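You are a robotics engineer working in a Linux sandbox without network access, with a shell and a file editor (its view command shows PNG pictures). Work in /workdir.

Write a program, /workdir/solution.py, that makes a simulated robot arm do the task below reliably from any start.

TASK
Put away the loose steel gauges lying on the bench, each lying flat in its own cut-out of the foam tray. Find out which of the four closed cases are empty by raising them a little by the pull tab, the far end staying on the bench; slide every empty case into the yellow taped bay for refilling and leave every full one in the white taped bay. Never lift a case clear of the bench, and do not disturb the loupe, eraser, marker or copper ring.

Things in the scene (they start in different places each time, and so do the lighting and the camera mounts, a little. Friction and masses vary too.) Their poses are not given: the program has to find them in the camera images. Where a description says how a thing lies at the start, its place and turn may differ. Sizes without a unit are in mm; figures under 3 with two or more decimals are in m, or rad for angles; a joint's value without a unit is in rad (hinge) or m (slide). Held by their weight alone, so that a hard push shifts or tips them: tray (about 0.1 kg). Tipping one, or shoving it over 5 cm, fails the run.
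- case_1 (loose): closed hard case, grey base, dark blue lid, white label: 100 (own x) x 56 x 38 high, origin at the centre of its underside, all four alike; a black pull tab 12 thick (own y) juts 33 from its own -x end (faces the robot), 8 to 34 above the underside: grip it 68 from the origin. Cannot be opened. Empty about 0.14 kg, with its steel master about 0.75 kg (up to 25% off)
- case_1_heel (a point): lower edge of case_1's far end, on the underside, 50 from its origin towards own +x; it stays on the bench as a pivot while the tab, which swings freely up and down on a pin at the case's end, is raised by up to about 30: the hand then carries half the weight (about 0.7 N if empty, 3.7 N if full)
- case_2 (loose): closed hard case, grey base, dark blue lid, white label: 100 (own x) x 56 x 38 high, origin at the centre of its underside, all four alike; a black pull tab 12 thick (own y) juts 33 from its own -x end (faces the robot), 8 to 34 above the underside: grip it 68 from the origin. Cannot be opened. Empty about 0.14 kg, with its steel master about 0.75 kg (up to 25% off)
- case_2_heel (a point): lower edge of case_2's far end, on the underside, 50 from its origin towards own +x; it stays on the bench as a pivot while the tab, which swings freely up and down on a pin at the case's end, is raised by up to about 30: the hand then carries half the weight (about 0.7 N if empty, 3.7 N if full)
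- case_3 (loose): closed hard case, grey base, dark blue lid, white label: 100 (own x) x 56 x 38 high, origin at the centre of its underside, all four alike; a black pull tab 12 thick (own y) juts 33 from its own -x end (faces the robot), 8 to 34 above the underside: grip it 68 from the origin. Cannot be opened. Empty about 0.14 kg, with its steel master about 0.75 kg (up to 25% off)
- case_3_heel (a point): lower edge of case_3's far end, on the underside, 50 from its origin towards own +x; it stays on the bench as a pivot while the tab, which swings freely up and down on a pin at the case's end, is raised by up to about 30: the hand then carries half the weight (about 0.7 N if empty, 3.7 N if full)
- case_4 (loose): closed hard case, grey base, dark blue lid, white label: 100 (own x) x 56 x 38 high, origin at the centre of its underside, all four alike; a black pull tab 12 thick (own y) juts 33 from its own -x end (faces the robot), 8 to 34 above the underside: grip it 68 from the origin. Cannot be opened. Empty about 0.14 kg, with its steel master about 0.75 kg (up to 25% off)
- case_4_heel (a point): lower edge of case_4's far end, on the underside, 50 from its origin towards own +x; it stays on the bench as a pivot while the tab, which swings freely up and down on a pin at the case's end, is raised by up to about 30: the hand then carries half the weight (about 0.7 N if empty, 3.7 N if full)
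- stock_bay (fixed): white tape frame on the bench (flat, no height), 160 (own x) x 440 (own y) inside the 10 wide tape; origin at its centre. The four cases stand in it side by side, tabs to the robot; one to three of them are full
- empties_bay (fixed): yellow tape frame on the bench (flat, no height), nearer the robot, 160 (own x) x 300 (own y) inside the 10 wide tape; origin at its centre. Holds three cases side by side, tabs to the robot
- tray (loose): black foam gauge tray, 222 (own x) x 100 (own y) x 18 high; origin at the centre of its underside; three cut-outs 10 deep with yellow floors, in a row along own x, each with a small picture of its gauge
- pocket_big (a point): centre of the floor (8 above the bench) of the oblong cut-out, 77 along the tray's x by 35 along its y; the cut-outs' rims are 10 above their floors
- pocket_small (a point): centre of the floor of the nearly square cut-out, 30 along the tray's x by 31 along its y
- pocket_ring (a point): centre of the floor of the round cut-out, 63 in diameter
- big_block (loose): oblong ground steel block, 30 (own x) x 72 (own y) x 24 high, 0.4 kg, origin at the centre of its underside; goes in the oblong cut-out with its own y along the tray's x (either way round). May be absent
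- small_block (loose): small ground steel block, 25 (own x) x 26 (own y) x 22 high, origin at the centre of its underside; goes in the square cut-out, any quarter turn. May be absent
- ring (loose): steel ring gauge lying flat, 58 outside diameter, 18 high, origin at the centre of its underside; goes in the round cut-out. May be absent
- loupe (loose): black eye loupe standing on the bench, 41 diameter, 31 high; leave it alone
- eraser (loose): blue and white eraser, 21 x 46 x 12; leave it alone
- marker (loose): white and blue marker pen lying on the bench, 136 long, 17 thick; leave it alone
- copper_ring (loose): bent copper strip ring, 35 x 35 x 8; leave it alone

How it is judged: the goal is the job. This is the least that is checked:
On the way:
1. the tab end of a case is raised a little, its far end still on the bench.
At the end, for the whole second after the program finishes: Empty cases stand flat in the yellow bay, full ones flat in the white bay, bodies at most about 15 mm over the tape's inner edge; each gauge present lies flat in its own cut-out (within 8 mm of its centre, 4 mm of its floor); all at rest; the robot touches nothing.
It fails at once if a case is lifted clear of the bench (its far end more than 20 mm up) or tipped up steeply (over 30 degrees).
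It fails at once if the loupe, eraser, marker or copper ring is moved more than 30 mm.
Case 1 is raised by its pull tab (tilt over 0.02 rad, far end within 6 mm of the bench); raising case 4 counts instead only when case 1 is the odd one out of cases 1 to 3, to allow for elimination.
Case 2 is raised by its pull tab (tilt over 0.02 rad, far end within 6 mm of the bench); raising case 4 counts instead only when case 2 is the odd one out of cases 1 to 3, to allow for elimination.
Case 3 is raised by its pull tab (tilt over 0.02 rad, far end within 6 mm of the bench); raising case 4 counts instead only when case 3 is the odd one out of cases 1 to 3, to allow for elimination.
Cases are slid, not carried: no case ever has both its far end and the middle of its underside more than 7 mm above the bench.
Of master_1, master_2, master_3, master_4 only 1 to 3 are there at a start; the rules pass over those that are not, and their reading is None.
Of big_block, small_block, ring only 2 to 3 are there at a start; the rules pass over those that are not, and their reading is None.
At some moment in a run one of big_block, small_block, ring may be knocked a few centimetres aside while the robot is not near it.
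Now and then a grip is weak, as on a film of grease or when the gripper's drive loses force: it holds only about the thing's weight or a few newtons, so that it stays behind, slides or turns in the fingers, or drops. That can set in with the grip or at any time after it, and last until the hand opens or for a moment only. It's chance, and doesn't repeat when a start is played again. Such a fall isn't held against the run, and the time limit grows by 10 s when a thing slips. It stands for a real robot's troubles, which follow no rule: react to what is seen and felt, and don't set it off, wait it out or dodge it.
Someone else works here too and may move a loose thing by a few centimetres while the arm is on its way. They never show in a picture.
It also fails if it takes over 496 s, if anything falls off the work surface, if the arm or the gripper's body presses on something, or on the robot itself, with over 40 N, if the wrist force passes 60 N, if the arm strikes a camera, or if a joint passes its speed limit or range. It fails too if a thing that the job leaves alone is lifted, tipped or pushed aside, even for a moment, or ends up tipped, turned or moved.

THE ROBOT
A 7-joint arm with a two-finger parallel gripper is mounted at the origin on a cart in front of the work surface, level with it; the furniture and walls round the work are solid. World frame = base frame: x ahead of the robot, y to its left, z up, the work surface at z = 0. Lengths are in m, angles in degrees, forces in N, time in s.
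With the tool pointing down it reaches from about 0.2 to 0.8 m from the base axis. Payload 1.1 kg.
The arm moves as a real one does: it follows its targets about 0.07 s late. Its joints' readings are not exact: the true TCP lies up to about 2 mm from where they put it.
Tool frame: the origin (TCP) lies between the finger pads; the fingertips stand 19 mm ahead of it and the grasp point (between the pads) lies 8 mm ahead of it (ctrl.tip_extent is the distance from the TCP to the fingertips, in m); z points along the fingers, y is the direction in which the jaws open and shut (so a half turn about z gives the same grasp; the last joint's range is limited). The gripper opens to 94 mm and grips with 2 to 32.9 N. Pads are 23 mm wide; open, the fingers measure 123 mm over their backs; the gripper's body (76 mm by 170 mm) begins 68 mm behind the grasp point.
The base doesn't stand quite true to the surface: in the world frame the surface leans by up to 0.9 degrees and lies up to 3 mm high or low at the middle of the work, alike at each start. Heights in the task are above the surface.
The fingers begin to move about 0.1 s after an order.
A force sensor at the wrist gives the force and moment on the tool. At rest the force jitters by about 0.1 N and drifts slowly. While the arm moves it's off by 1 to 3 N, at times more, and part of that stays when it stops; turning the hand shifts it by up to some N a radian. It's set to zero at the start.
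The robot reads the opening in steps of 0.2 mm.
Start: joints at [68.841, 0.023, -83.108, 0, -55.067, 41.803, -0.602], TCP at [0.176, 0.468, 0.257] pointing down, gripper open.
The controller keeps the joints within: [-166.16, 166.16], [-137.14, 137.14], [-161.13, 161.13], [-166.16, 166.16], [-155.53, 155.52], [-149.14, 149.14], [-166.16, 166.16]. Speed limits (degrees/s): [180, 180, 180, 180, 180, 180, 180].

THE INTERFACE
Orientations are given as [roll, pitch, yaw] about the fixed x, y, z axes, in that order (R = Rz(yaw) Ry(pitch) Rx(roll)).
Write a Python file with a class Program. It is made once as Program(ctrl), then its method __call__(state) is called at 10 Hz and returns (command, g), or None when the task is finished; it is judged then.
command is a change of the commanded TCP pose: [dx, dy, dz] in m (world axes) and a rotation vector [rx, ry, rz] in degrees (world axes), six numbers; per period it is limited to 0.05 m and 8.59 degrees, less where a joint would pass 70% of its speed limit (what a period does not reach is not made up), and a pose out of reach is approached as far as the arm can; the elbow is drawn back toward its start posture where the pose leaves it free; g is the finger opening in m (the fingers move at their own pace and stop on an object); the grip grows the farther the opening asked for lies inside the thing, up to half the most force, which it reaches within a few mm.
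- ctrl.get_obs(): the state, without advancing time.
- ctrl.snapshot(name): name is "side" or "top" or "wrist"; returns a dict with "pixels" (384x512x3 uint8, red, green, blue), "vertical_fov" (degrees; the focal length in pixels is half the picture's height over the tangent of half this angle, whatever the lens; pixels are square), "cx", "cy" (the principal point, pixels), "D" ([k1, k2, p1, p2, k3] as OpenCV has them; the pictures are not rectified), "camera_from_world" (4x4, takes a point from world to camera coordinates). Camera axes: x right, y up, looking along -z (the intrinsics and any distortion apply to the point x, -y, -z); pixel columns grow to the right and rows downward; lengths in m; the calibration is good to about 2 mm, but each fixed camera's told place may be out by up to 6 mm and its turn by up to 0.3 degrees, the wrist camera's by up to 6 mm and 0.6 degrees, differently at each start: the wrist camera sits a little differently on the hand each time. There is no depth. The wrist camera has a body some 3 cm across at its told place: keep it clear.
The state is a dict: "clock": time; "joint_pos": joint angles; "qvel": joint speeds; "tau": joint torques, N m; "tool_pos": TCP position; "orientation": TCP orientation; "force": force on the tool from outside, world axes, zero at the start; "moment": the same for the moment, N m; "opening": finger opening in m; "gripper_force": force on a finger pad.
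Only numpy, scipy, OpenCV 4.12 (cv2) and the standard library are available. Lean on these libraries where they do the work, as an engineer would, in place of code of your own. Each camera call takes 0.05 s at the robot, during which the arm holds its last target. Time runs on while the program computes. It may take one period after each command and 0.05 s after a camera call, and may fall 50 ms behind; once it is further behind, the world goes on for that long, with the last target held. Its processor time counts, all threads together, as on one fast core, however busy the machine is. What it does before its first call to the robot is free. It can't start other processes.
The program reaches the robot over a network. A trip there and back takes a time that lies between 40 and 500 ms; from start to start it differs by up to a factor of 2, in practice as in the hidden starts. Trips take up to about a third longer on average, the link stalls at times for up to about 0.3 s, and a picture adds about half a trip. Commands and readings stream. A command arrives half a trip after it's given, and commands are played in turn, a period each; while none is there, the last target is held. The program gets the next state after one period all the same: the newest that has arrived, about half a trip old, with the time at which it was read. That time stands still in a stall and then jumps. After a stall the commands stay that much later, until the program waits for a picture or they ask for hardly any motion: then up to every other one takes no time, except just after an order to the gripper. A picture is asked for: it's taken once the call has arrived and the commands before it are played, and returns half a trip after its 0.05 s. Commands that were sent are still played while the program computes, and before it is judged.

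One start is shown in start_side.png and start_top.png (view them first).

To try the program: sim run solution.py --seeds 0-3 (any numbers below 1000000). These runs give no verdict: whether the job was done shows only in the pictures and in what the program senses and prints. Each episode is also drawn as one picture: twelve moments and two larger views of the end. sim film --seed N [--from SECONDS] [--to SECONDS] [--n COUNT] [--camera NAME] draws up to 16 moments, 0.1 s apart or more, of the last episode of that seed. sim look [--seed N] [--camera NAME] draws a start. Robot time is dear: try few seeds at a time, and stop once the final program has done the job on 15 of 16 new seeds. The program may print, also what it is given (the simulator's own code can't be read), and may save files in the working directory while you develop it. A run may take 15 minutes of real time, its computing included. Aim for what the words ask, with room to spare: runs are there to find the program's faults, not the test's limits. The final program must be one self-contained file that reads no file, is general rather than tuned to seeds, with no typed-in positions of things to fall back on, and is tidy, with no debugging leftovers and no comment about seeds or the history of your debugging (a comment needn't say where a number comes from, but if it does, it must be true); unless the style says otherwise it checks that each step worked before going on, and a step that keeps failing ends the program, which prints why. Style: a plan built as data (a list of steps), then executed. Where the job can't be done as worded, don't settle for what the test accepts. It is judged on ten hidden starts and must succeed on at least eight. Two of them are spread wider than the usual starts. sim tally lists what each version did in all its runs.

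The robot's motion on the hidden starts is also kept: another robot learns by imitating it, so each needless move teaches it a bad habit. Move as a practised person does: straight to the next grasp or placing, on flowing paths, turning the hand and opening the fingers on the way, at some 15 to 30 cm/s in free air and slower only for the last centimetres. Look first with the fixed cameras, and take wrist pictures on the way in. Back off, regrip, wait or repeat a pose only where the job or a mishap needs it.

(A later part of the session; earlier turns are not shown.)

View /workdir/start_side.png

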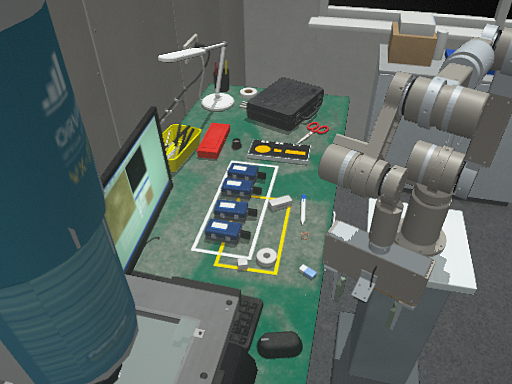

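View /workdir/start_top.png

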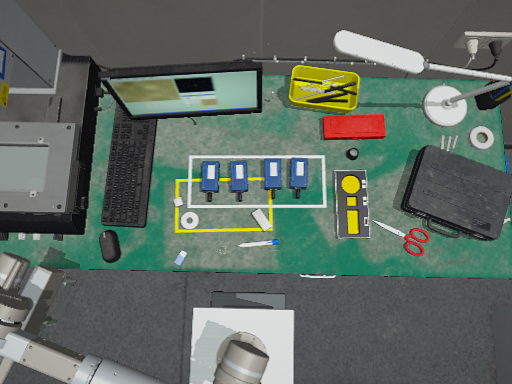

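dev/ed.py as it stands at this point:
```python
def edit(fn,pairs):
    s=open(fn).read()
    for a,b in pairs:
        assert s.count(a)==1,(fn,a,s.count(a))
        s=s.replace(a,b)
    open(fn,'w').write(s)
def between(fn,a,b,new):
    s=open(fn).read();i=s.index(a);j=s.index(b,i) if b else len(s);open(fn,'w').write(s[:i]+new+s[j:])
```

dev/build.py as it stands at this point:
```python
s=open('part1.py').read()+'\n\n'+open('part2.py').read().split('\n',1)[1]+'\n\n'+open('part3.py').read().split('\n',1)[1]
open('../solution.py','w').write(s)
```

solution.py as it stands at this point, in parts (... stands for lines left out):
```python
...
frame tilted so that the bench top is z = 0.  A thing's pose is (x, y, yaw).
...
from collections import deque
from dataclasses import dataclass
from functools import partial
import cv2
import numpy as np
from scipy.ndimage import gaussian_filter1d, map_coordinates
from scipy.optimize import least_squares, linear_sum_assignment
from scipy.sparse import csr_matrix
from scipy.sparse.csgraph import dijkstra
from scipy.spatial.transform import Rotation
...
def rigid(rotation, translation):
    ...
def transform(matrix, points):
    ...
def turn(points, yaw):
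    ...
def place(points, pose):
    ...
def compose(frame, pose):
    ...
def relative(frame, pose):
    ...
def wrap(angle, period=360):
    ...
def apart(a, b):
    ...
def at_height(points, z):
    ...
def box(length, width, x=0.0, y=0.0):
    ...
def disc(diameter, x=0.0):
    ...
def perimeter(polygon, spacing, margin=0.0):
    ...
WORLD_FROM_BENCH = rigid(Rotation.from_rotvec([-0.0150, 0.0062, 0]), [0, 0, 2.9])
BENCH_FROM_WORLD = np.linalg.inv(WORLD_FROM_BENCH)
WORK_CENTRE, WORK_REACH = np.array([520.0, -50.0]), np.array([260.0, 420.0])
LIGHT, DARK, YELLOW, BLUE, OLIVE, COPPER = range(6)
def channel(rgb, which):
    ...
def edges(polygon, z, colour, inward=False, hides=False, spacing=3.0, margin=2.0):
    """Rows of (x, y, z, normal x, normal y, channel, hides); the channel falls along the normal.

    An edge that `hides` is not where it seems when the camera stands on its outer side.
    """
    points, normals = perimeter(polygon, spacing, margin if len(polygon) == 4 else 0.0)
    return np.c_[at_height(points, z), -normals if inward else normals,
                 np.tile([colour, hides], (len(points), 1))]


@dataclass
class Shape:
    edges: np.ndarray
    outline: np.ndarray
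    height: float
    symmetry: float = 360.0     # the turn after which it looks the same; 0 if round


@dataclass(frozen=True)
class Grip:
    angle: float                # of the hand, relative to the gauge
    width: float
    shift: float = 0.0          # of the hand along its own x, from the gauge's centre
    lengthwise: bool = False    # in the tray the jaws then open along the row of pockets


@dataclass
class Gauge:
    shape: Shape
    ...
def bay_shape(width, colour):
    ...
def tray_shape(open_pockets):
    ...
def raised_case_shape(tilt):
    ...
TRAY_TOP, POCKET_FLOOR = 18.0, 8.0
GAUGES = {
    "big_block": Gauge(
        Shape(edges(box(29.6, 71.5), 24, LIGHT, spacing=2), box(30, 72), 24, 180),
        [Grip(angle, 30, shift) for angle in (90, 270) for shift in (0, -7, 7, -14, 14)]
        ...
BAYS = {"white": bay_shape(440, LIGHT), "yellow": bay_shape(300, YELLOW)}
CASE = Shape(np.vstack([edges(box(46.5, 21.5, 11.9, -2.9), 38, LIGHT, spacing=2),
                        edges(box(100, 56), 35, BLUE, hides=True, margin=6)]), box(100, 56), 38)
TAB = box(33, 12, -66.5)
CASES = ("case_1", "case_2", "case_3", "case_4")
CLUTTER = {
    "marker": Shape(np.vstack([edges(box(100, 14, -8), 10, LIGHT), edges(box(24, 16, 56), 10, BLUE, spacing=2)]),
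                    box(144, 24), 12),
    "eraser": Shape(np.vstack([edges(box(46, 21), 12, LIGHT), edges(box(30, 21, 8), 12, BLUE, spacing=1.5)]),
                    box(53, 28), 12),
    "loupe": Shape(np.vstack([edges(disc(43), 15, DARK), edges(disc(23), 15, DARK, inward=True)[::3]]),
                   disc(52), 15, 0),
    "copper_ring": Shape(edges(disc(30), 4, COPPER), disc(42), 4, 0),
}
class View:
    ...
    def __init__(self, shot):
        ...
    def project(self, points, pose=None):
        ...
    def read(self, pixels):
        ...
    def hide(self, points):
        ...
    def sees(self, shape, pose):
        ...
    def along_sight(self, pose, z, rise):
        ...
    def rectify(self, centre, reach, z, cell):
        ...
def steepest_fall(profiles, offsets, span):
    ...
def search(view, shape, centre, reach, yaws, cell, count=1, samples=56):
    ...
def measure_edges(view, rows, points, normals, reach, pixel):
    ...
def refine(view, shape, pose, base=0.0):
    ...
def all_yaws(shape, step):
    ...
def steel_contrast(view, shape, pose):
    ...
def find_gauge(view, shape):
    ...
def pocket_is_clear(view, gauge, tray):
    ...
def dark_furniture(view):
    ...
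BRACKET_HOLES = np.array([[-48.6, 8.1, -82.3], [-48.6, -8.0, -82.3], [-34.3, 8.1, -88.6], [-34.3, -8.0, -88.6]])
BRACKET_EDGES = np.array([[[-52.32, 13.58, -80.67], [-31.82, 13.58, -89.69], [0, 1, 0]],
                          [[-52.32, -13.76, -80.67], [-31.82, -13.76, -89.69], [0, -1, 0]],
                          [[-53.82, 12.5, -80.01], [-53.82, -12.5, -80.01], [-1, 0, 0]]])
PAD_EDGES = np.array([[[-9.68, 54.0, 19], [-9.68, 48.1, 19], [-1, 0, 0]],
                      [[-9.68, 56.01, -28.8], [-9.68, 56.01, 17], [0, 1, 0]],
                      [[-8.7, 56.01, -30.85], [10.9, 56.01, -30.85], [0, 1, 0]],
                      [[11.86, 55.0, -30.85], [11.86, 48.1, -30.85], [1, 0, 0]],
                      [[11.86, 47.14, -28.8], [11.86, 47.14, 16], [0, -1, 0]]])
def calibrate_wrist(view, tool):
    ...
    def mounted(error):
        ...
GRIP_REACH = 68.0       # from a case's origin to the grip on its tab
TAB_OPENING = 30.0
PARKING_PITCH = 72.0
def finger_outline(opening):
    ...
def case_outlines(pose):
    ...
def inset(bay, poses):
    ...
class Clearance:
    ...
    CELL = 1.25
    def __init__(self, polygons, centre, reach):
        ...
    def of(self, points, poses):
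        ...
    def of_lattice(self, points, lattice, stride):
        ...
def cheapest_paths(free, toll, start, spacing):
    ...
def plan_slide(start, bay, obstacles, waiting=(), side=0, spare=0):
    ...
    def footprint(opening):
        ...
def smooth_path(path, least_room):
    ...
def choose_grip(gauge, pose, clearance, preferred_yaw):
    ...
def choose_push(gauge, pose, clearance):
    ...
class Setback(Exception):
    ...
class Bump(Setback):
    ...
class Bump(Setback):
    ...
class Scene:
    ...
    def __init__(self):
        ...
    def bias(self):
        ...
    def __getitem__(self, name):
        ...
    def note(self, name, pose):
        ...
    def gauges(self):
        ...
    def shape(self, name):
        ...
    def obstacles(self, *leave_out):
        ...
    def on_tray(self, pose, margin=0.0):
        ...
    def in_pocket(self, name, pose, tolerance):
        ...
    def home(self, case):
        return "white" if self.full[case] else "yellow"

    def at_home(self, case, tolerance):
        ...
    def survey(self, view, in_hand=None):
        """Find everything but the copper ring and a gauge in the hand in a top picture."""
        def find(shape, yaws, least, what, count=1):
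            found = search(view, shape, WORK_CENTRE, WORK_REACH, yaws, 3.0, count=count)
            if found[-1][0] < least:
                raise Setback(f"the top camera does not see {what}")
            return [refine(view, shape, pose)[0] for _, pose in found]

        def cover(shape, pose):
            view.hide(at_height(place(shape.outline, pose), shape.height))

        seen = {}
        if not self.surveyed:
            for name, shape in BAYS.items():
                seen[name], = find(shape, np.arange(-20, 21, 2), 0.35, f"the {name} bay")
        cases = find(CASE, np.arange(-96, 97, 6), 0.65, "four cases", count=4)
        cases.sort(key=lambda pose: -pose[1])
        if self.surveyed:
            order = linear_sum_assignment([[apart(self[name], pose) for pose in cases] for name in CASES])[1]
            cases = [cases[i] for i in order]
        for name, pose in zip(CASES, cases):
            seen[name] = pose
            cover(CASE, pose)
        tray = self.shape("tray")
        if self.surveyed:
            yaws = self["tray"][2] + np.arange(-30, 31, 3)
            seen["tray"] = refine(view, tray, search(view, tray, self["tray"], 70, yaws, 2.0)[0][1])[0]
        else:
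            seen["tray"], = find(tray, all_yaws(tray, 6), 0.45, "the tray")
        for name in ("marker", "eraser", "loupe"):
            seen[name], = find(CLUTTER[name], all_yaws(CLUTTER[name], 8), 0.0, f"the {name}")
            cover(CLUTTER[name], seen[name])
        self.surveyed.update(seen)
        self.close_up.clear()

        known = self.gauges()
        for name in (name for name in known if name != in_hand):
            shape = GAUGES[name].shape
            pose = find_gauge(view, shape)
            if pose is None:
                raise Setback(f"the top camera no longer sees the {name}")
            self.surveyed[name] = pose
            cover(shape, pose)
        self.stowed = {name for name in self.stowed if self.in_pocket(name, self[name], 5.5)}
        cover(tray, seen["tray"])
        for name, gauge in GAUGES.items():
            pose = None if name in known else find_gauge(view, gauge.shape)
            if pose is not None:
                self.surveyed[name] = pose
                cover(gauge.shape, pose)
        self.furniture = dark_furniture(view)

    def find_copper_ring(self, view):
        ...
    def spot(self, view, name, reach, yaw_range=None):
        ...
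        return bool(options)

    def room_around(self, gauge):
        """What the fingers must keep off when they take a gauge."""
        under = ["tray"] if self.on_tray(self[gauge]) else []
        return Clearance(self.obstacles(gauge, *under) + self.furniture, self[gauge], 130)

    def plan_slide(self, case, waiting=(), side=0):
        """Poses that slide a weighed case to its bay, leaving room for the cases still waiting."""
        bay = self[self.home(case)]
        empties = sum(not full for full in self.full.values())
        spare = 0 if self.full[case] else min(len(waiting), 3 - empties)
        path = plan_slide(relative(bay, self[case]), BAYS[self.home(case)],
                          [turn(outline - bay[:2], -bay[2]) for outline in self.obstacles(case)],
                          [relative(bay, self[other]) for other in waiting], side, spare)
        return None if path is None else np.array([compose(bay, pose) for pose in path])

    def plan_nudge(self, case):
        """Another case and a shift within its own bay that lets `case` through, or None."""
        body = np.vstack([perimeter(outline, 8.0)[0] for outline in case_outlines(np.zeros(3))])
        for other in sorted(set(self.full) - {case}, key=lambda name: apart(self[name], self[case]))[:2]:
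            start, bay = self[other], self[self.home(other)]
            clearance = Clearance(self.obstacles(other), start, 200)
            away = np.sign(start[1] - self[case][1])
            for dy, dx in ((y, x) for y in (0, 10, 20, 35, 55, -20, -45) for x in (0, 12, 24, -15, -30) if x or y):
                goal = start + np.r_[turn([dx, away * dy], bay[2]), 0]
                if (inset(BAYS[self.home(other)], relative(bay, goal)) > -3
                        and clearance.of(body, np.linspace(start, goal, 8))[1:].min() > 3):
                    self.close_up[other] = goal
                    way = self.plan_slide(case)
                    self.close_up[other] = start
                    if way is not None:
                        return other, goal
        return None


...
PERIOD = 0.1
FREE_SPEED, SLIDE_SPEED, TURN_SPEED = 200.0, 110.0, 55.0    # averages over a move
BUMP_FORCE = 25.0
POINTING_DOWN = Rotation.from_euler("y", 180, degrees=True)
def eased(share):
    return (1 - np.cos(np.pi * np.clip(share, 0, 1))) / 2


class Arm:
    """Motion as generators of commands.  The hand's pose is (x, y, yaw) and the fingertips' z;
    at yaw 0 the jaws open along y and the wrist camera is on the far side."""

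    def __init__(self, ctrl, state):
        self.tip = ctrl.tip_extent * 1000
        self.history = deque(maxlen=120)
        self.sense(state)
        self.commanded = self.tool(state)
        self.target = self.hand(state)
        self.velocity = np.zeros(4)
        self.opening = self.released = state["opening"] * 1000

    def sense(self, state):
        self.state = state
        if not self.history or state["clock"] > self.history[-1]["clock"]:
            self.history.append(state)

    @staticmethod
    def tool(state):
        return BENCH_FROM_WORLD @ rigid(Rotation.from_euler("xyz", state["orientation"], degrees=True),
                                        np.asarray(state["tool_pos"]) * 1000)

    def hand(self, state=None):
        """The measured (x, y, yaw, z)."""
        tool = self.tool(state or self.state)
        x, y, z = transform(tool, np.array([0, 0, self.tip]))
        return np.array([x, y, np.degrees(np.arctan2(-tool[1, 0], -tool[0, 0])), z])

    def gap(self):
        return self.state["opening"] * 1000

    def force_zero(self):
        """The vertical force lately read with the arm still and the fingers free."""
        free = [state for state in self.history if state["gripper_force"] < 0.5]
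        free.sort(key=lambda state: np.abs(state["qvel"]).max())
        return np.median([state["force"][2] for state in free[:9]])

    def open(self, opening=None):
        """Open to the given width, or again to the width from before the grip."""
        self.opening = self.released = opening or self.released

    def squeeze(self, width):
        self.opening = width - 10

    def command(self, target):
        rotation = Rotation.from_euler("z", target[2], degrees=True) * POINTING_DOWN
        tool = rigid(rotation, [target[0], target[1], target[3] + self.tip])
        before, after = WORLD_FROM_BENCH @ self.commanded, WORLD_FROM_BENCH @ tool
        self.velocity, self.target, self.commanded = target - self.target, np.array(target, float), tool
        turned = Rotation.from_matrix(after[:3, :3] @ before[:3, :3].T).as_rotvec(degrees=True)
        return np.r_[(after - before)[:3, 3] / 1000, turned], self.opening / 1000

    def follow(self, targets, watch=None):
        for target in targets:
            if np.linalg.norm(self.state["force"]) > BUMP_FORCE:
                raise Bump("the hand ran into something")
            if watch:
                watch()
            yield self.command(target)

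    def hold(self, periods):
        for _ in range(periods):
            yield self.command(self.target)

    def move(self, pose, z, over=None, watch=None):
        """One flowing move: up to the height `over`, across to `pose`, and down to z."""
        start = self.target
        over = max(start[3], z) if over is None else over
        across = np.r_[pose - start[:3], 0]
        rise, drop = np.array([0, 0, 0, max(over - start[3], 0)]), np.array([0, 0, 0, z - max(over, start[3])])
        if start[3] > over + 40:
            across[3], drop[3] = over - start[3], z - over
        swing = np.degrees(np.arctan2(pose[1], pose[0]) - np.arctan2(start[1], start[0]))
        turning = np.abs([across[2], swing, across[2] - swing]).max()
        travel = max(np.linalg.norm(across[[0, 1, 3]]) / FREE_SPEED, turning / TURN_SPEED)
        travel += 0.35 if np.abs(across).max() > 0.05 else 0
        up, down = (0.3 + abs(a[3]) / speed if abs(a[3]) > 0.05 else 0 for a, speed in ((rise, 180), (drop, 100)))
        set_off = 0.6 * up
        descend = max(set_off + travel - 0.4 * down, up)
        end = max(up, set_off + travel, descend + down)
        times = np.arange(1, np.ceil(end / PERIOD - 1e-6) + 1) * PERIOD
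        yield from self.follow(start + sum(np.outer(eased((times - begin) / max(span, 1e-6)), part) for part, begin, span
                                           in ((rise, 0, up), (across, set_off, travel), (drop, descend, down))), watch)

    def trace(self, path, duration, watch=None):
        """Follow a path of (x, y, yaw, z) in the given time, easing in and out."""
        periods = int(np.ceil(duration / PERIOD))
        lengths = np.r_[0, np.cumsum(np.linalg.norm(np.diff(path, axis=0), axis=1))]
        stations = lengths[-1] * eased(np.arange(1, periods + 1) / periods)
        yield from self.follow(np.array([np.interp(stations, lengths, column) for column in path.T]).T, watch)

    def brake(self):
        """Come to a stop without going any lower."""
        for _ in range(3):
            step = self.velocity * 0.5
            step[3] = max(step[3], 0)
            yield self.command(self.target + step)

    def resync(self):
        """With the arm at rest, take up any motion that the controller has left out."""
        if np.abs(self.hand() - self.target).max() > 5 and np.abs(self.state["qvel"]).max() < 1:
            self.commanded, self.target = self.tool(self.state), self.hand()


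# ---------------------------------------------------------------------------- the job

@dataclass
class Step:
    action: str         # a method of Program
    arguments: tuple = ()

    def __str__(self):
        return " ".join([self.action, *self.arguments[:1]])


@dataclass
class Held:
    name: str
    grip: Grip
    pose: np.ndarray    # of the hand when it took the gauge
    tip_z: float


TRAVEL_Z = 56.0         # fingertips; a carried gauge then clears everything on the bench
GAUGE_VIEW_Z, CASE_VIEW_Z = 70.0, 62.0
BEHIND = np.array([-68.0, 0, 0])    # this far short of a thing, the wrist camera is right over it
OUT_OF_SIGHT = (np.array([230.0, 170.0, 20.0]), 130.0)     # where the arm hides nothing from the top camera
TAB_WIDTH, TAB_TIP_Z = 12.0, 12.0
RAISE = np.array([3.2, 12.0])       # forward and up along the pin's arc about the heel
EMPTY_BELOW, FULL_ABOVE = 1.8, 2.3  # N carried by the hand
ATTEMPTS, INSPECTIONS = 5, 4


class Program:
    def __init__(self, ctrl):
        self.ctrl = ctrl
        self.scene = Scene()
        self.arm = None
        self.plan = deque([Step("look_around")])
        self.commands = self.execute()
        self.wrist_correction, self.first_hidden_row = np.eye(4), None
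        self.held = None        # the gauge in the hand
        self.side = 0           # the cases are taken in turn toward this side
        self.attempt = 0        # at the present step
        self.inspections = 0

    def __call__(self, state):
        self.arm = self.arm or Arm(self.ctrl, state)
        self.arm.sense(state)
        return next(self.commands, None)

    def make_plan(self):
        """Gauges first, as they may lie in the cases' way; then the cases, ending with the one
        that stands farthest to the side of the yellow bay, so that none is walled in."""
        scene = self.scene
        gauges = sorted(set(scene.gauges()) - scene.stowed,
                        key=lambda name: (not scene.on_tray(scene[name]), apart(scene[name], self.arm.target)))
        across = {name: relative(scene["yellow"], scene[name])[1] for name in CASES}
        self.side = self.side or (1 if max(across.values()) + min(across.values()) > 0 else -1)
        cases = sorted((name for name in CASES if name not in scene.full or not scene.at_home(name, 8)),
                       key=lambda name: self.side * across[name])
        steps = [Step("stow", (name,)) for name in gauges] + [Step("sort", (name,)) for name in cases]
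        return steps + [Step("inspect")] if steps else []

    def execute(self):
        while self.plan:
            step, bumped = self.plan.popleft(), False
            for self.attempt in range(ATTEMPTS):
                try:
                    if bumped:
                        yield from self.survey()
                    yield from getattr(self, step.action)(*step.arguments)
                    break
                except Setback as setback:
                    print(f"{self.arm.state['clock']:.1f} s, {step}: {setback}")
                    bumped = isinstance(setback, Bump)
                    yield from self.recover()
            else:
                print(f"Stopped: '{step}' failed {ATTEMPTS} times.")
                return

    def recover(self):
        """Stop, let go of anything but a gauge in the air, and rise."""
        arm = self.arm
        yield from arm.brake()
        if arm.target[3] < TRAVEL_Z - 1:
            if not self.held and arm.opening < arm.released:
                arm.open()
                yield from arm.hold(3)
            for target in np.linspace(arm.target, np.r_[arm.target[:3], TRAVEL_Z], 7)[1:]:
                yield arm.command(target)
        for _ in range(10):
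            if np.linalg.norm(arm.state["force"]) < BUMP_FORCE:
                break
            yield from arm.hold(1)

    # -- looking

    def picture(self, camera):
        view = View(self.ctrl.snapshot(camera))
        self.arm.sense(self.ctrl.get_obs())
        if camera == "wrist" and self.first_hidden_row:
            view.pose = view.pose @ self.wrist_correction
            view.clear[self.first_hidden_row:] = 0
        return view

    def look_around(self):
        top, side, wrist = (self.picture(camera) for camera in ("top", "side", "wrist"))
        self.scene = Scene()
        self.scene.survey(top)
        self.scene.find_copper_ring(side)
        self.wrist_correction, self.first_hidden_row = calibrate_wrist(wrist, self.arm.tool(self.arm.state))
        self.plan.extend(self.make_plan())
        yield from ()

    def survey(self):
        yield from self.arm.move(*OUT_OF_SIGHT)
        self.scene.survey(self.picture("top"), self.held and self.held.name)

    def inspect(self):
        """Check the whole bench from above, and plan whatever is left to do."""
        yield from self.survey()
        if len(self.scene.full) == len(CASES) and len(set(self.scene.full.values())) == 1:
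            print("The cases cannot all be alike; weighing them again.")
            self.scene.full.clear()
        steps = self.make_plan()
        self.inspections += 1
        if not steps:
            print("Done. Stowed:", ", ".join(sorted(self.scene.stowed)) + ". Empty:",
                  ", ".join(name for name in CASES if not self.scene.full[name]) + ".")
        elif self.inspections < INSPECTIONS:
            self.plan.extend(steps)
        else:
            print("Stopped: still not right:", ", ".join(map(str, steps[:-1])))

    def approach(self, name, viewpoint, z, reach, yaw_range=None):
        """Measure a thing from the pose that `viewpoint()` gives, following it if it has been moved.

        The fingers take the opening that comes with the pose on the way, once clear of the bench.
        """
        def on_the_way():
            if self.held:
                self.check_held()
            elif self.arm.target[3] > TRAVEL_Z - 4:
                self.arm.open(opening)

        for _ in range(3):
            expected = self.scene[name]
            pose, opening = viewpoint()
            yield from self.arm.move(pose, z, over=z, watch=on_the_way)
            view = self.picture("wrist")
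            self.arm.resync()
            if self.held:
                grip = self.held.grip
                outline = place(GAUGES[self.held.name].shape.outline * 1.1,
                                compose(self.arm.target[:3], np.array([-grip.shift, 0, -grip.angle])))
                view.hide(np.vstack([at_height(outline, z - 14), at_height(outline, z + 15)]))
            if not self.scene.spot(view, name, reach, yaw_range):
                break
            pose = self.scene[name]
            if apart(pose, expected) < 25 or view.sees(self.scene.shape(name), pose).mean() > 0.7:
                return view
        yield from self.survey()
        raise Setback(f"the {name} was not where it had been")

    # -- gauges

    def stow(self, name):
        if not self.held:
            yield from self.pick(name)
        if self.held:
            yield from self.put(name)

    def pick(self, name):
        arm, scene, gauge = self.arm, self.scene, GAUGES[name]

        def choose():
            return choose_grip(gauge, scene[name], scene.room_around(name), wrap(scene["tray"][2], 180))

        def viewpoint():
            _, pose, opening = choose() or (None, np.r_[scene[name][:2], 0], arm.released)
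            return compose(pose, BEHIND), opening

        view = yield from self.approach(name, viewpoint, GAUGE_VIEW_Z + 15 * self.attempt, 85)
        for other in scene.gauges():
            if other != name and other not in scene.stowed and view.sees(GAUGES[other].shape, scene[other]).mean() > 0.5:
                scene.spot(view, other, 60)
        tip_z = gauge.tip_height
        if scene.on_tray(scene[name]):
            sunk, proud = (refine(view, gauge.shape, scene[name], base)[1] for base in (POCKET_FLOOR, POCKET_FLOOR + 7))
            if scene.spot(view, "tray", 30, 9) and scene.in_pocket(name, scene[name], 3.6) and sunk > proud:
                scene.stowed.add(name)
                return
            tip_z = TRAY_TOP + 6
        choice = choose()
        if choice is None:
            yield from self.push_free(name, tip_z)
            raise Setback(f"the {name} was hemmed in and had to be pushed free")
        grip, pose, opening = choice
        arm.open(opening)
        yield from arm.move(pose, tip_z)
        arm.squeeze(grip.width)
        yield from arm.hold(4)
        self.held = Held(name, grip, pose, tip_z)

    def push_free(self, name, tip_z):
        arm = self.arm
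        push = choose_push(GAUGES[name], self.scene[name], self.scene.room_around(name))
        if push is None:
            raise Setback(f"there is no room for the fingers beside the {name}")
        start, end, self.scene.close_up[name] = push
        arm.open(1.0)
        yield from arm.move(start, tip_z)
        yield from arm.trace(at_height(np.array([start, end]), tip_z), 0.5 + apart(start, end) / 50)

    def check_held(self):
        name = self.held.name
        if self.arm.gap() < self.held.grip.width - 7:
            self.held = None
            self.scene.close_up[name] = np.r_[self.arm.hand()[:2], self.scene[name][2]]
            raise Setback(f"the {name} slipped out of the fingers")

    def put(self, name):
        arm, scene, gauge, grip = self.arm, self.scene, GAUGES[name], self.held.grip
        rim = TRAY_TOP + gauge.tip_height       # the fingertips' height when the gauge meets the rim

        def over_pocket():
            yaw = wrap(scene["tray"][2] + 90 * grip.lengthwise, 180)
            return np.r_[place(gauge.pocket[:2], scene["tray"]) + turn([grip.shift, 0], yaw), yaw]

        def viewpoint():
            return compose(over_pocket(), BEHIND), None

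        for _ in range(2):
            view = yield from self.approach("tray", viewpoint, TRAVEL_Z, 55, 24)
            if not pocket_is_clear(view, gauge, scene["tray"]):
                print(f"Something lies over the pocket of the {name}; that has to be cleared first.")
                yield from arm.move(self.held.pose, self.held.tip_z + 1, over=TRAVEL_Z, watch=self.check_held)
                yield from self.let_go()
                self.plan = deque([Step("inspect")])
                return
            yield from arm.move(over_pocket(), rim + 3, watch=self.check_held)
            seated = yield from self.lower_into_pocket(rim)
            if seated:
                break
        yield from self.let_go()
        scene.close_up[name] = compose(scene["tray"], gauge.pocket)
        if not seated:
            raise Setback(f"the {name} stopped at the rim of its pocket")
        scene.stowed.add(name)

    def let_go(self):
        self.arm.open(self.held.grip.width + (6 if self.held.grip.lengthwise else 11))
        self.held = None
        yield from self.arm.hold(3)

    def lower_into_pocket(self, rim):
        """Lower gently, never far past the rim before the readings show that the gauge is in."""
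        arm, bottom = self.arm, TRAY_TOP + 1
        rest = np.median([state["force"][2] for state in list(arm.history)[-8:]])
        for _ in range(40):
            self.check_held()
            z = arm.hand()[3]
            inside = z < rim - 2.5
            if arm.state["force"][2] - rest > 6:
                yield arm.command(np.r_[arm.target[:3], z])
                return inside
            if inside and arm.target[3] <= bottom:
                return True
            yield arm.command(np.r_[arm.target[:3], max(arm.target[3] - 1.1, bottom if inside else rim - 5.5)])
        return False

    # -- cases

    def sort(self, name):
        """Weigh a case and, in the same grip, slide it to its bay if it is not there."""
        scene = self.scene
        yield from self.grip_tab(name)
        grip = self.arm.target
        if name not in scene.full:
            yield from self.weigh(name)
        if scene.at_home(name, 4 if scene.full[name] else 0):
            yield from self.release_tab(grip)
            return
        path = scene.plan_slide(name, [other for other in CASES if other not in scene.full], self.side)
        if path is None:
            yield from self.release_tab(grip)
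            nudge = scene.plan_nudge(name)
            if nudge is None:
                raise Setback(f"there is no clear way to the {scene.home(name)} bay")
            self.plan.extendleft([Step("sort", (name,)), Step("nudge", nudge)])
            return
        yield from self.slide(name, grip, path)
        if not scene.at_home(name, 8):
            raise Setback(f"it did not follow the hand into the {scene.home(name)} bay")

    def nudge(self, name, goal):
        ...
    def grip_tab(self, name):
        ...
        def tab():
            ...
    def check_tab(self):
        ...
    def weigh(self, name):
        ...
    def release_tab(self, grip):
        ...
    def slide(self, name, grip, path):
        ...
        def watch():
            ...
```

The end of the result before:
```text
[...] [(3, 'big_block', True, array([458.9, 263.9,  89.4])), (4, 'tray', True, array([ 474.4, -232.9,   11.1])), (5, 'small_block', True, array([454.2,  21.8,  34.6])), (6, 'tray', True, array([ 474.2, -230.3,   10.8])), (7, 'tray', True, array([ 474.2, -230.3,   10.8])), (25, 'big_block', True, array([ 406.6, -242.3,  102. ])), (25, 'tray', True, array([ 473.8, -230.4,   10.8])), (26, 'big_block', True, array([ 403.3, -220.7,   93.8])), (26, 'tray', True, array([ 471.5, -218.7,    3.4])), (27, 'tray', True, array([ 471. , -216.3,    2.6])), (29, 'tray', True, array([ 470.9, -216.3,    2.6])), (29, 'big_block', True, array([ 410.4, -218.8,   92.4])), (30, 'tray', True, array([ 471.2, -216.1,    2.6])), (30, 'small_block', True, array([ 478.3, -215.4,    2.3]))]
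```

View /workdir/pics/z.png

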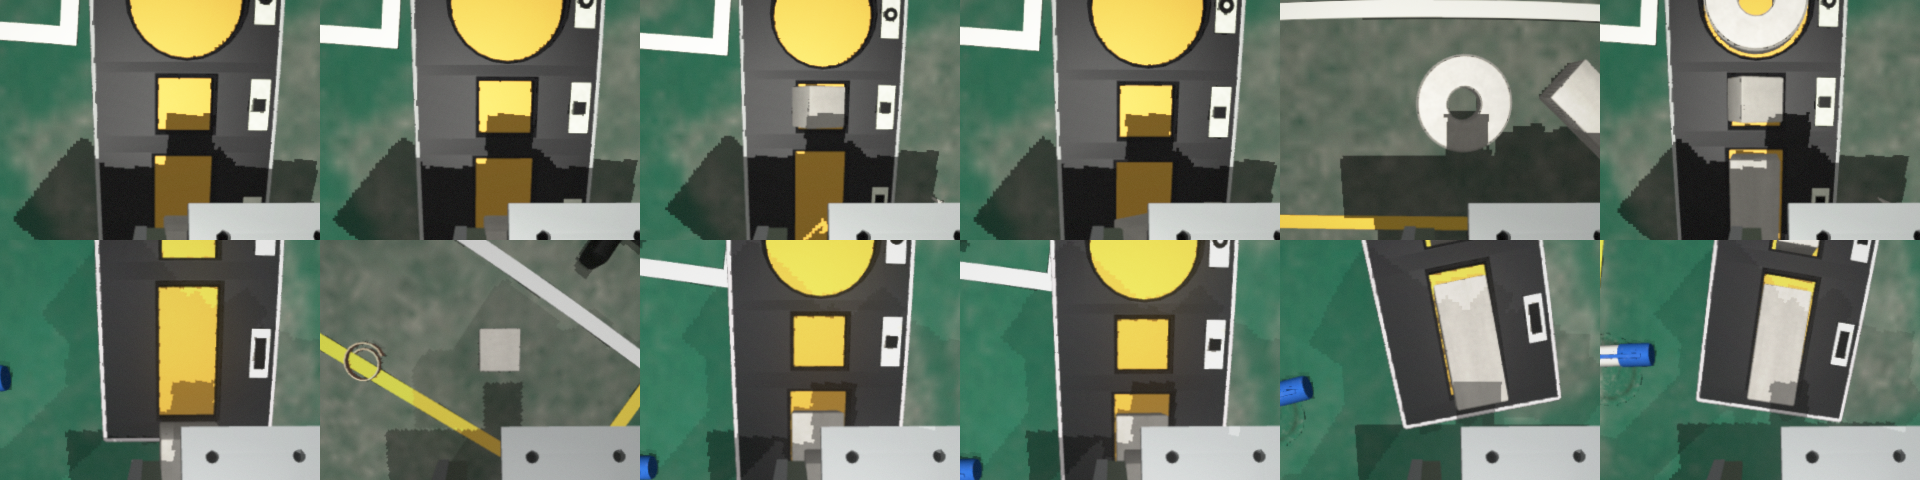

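```bash
cd /workdir/dev; python3 - <<'E'
from ed import *
between('part3.py','    def plan_slide(self','    def plan_nudge','''    def free_spot(self):
        """A clear place on the bench between the tray and the bays, to put a gauge down."""
        centre = (self["tray"] + self["yellow"]) / 2
        spots = centre + np.mgrid[-100:101:20, -120:261:20, 0:1].reshape(3, -1).T
        room = Clearance(self.obstacles() + self.furniture, centre, 350).of(np.zeros((1, 2)), spots)
        return spots[np.argmax(np.minimum(room, 60) - np.linalg.norm(spots - centre, axis=1) / 50)][:2]

    def find_way(self, case, bay_name, waiting=(), side=0, spare=0):
        bay = self[bay_name]
        path = plan_slide(relative(bay, self[case]), BAYS[bay_name],
                          [turn(outline - bay[:2], -bay[2]) for outline in self.obstacles(case)],
                          [relative(bay, self[other]) for other in waiting], side, spare)
        return None if path is None else np.array([compose(bay, pose) for pose in path])

    def has_way(self, case, other, other_pose):
        """Whether `case` could be slid to its bay (if empty) with `other` standing at `other_pose`."""
        present, self.close_up[other] = self[other], other_pose
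        way = self.find_way(case, self.home(case))
        self.close_up[other] = present
        return way is not None

    def plan_slide(self, case, waiting, side):
        """Poses that slide a weighed case to its bay, leaving a way in for the cases still waiting."""
        empties = sum(not full for full in self.full.values())
        spare = 0 if self.full[case] else min(len(waiting), 3 - empties)
        direct = self.find_way(case, self.home(case), waiting, side, spare)
        if direct is None or not spare or self.has_way(waiting[0], case, direct[-1]):
            return direct
        for extra in (0.5, 1, 2):
            path = self.find_way(case, self.home(case), waiting, side, spare + extra)
            if self.has_way(waiting[0], case, path[-1]):
                return path
        return direct

''')
edit('part3.py',[
('''                        and clearance.of(body, np.linspace(start, goal, 8))[1:].min() > 3):
                    self.close_up[other] = goal
                    way = self.plan_slide(case)
                    self.close_up[other] = start
                    if way is not None:
                        return other, goal
''','''                        and clearance.of(body, np.linspace(start, goal, 8))[1:].min() > 3
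                        and self.has_way(case, other, goal)):
                    return other, goal
'''),
('"white" if self.full[case] else','"white" if self.full.get(case) else'),
('''        path = scene.plan_slide(name, [other for other in CASES if other not in scene.full], self.side)
''','''        waiting = sorted(set(CASES) - set(scene.full), key=lambda other: self.side * scene[other][1])
        path = scene.plan_slide(name, waiting, self.side)
'''),
('''            self.plan.extendleft(''','''            print(f"{nudge[0]} is in the way of {name} and is shifted within its bay.")
            self.plan.extendleft('''),
('self[name], 5.5)}','self[name], 4.5)}'),
('    pose: np.ndarray    # of the hand when it took the gauge\n    tip_z: float\n','    askew: bool         # taken off the tray, where it may have lain tilted\n'),
('Held(name, grip, pose, tip_z)','Held(name, grip, on_tray)'),
('''        tip_z = gauge.tip_height
        if scene.on_tray(scene[name]):
''','''        on_tray = scene.on_tray(scene[name])
        tip_z = TRAY_TOP + 2 if on_tray else gauge.tip_height
        if on_tray:
'''),
('''3.6) and sunk > proud:
                scene.stowed.add(name)
                return
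            tip_z = TRAY_TOP + 6
''','''3.4) and sunk > max(proud, 0.76):
                scene.stowed.add(name)
                return
'''),
('''            yield from self.pick(name)
        if self.held:
''','''            yield from self.pick(name)
        if self.held and self.held.askew:
            yield from self.put_down()
            yield from self.pick(name)
        if self.held:
'''),
('''                yield from arm.move(self.held.pose, self.held.tip_z + 1, over=TRAVEL_Z, watch=self.check_held)
                yield from self.let_go()
''','''                yield from self.put_down()
'''),
])
between('part3.py','            seated = yield from self.lower_into','    # -- cases','''            free = np.median([state["force"][2] for state in list(arm.history)[-8:]])
            if (yield from self.lower_into_pocket(rim, free)):
                break
        lowered = arm.state["clock"]
        yield from self.let_go()
        for _ in range(5):
            if arm.hand()[3] > SEATED_Z + 3:
                yield from arm.hold(1)
        scene.close_up[name] = compose(scene["tray"], gauge.pocket)
        if any(state["force"][2] - free > TOUCH_FORCE and arm.hand(state)[3] > SEATED_Z + 3
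               for state in arm.history if state["clock"] >= lowered):
            raise Setback(f"the {name} stopped short of its pocket's floor")
        scene.stowed.add(name)

    def lower_into_pocket(self, rim, free_force):
        """Lower gently, never far past the rim before the readings show that the gauge is in.

        Returns whether it got past the rim.
        """
        arm = self.arm
        for _ in range(40):
            self.check_held()
            z = arm.hand()[3]
            inside = z < rim - 2.5
            if arm.state["force"][2] - free_force > TOUCH_FORCE:
                yield arm.command(np.r_[arm.target[:3], z])
                return inside
            if inside and arm.target[3] <= SEATED_Z:
                return True
            yield arm.command(np.r_[arm.target[:3], max(arm.target[3] - 1.1, SEATED_Z if inside else rim - 5.5)])
        return False

    def put_down(self):
        """Lay the gauge in the hand flat on a clear part of the bench."""
        name, grip = self.held.name, self.held.grip
        pose = np.r_[self.scene.free_spot(), self.arm.target[2]]
        yield from self.arm.move(pose, TRAY_TOP + 3 - POCKET_FLOOR, over=TRAVEL_Z, watch=self.check_held)
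        yield from self.let_go()
        self.scene.close_up[name] = compose(pose, grip.gauge_in_hand())

    def let_go(self):
        self.arm.open(self.held.grip.width + (6 if self.held.grip.lengthwise else 11))
        self.held = None
        yield from self.arm.hold(3)

''')
edit('part3.py',[('TAB_WIDTH, TAB_TIP_Z =','SEATED_Z = TRAY_TOP + 1     # fingertips, with a gauge down in its pocket\nTOUCH_FORCE = 6.0\nTAB_WIDTH, TAB_TIP_Z ='),
('''                grip = self.held.grip
                outline = place(GAUGES[self.held.name].shape.outline * 1.1,
                                compose(self.arm.target[:3], np.array([-grip.shift, 0, -grip.angle])))
''','''                outline = place(GAUGES[self.held.name].shape.outline * 1.1,
                                compose(self.arm.target[:3], self.held.grip.gauge_in_hand()))
''')])
edit('part1.py',[('''along the row of pockets

''','''along the row of pockets

    def gauge_in_hand(self):
        return np.array([-self.shift, 0, -self.angle])

''')])
edit('inject.txt',[('def lower(s,rim):','def lower(s,rim,f):'),('_lower(s,rim))','_lower(s,rim,f))'),("N['low']>=3 and N['cg']==0","N['low']>=3 and N['cg']==0 and not s.scene.on_tray(s.scene[name])"),("s.held.pose[1]-60","-60"),("N['cg']==1 and N['drop']==0","N['cg']==1 and N['drop']==0 and s.scene[s.held.name][1]>-30")])
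edit('mc2.py',[])
E
OMP_NUM_THREADS=1 OPENBLAS_NUM_THREADS=1 python3 mc2.py; python3 build.py; cat ../solution.py tap.txt inject.txt > inj.py; cd ..; sim run dev/inj.py --seeds 3-4
```

```text
952 fail [(1, 'EFEE(0.6)'), (7, 'EEFE(1.1)'), (21, 'EFEE(0.7)'), (29, 'EFEE(0.3)'), (29, 'EEFE(0.3)'), (31, 'FEEE(0.8)'), (34, 'FEEE(0.4)'), (34, 'EFEE(0.3)'), (35, 'EFEE(0.6)'), (63, 'EFEE(0.2)'), (63, 'EEFE(0.3)'), (65, 'FEEE(0.3)')] 
nudged [(16, 'EFEE(0.2)'), (29, 'FFFE(0.2)'), (29, 'FEFE(0.2)'), (29, 'EFFE(0.2)'), (41, 'EEFE(0.7)'), (55, 'FFFE(0.2)'), (55, 'FEFE(0.2)'), (55, 'EFFE(0.1)'), (55, 'EEFE(0.1)'), (63, 'FFFE(0.2)'), (63, 'FEFE(0.3)'), (63, 'FEEE(0.0)'), (63, 'EFFE(0.2)')]
seed 3: ran (126.92 s, 1.72 s of it while the program computed)
  peaks (forces smoothed over 0.04 s; joint_speed as a share of its limit): {'wrist_N': 16.85, 'joint_speed': 0.41}; upsets: ['big_block was moved 25 mm at 3.9 s', 'ring knocked at 45.5 s']
  printed:
    /workdir/data/r_1799222422460267616.pkl
    18.4 s, stow small_block: the small_block stopped short of its pocket's floor
    38.6 s, stow ring: the ring was hemmed in and had to be pushed free
    45.0 s, stow ring: the ring slipped out of the fingers
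    51.7 s, stow ring: the ring was not where it had been
    case_1 loads the hand with 1.1 N: empty
    87.0 s, sort case_2: the case did not come up with the hand
    case_2 loads the hand with 3.6 N: full
    case_3 loads the hand with 3.6 N: full
    case_4 loads the hand with 0.9 N: empty
    case_3 is in the way of case_4 and is shifted within its bay.
    Done. Stowed: big_block, ring, small_block. Empty: case_1, case_4.
    end 118.3
    big_block in pocket [-0.6  0.8] top [-0.2 -0.2] base 4/8/12/18 [0.75 0.97 0.83 0.57]
    ring in pocket [0.2 0.4] top [ 1.7 -0.2] base 4/8/12/18 [0.71 0.92 0.86 0.56]
    small_block in pocket [0.2 0.7] top [ 1.6 -0.7] base 4/8/12/18 [0.82 0.9  0.89 0.77]
seed 4: ran (119.28 s, 1.22 s of it while the program computed)
  peaks (forces smoothed over 0.04 s; joint_speed as a share of its limit): {'wrist_N': 20.0, 'joint_speed': 0.32}
  printed:
    /workdir/data/r_1799222422453676648.pkl
    6.8 s, stow big_block: the big_block slipped out of the fingers
    22.3 s, stow big_block: the big_block stopped short of its pocket's floor
    43.2 s, stow small_block: the small_block was hemmed in and had to be pushed free
    49.9 s, stow small_block: the small_block slipped out of the fingers
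    55.0 s, stow small_block: the small_block was not where it had been
    case_1 loads the hand with 1.2 N: empty
    80.0 s, sort case_2: the case did not come up with the hand
    case_2 loads the hand with 3.3 N: full
    case_3 loads the hand with 1.3 N: empty
    case_4 loads the hand with 0.9 N: empty
    case_3 is in the way of case_4 and is shifted within its bay.
    Done. Stowed: big_block, small_block. Empty: case_1, case_3, case_4.
    end 112.6
    big_block in pocket [-0.2  0.2] top [ 1.  -0.4] base 4/8/12/18 [0.79 0.99 0.84 0.55]
    small_block in pocket [0.2 0.5] top [1.  0.1] base 4/8/12/18 [0.87 0.91 0.87 0.69]
seed 3 drawn, picture: /workdir/pics/film_54_3.png
seed 4 drawn, picture: /workdir/pics/film_54_4.png
2 run
```

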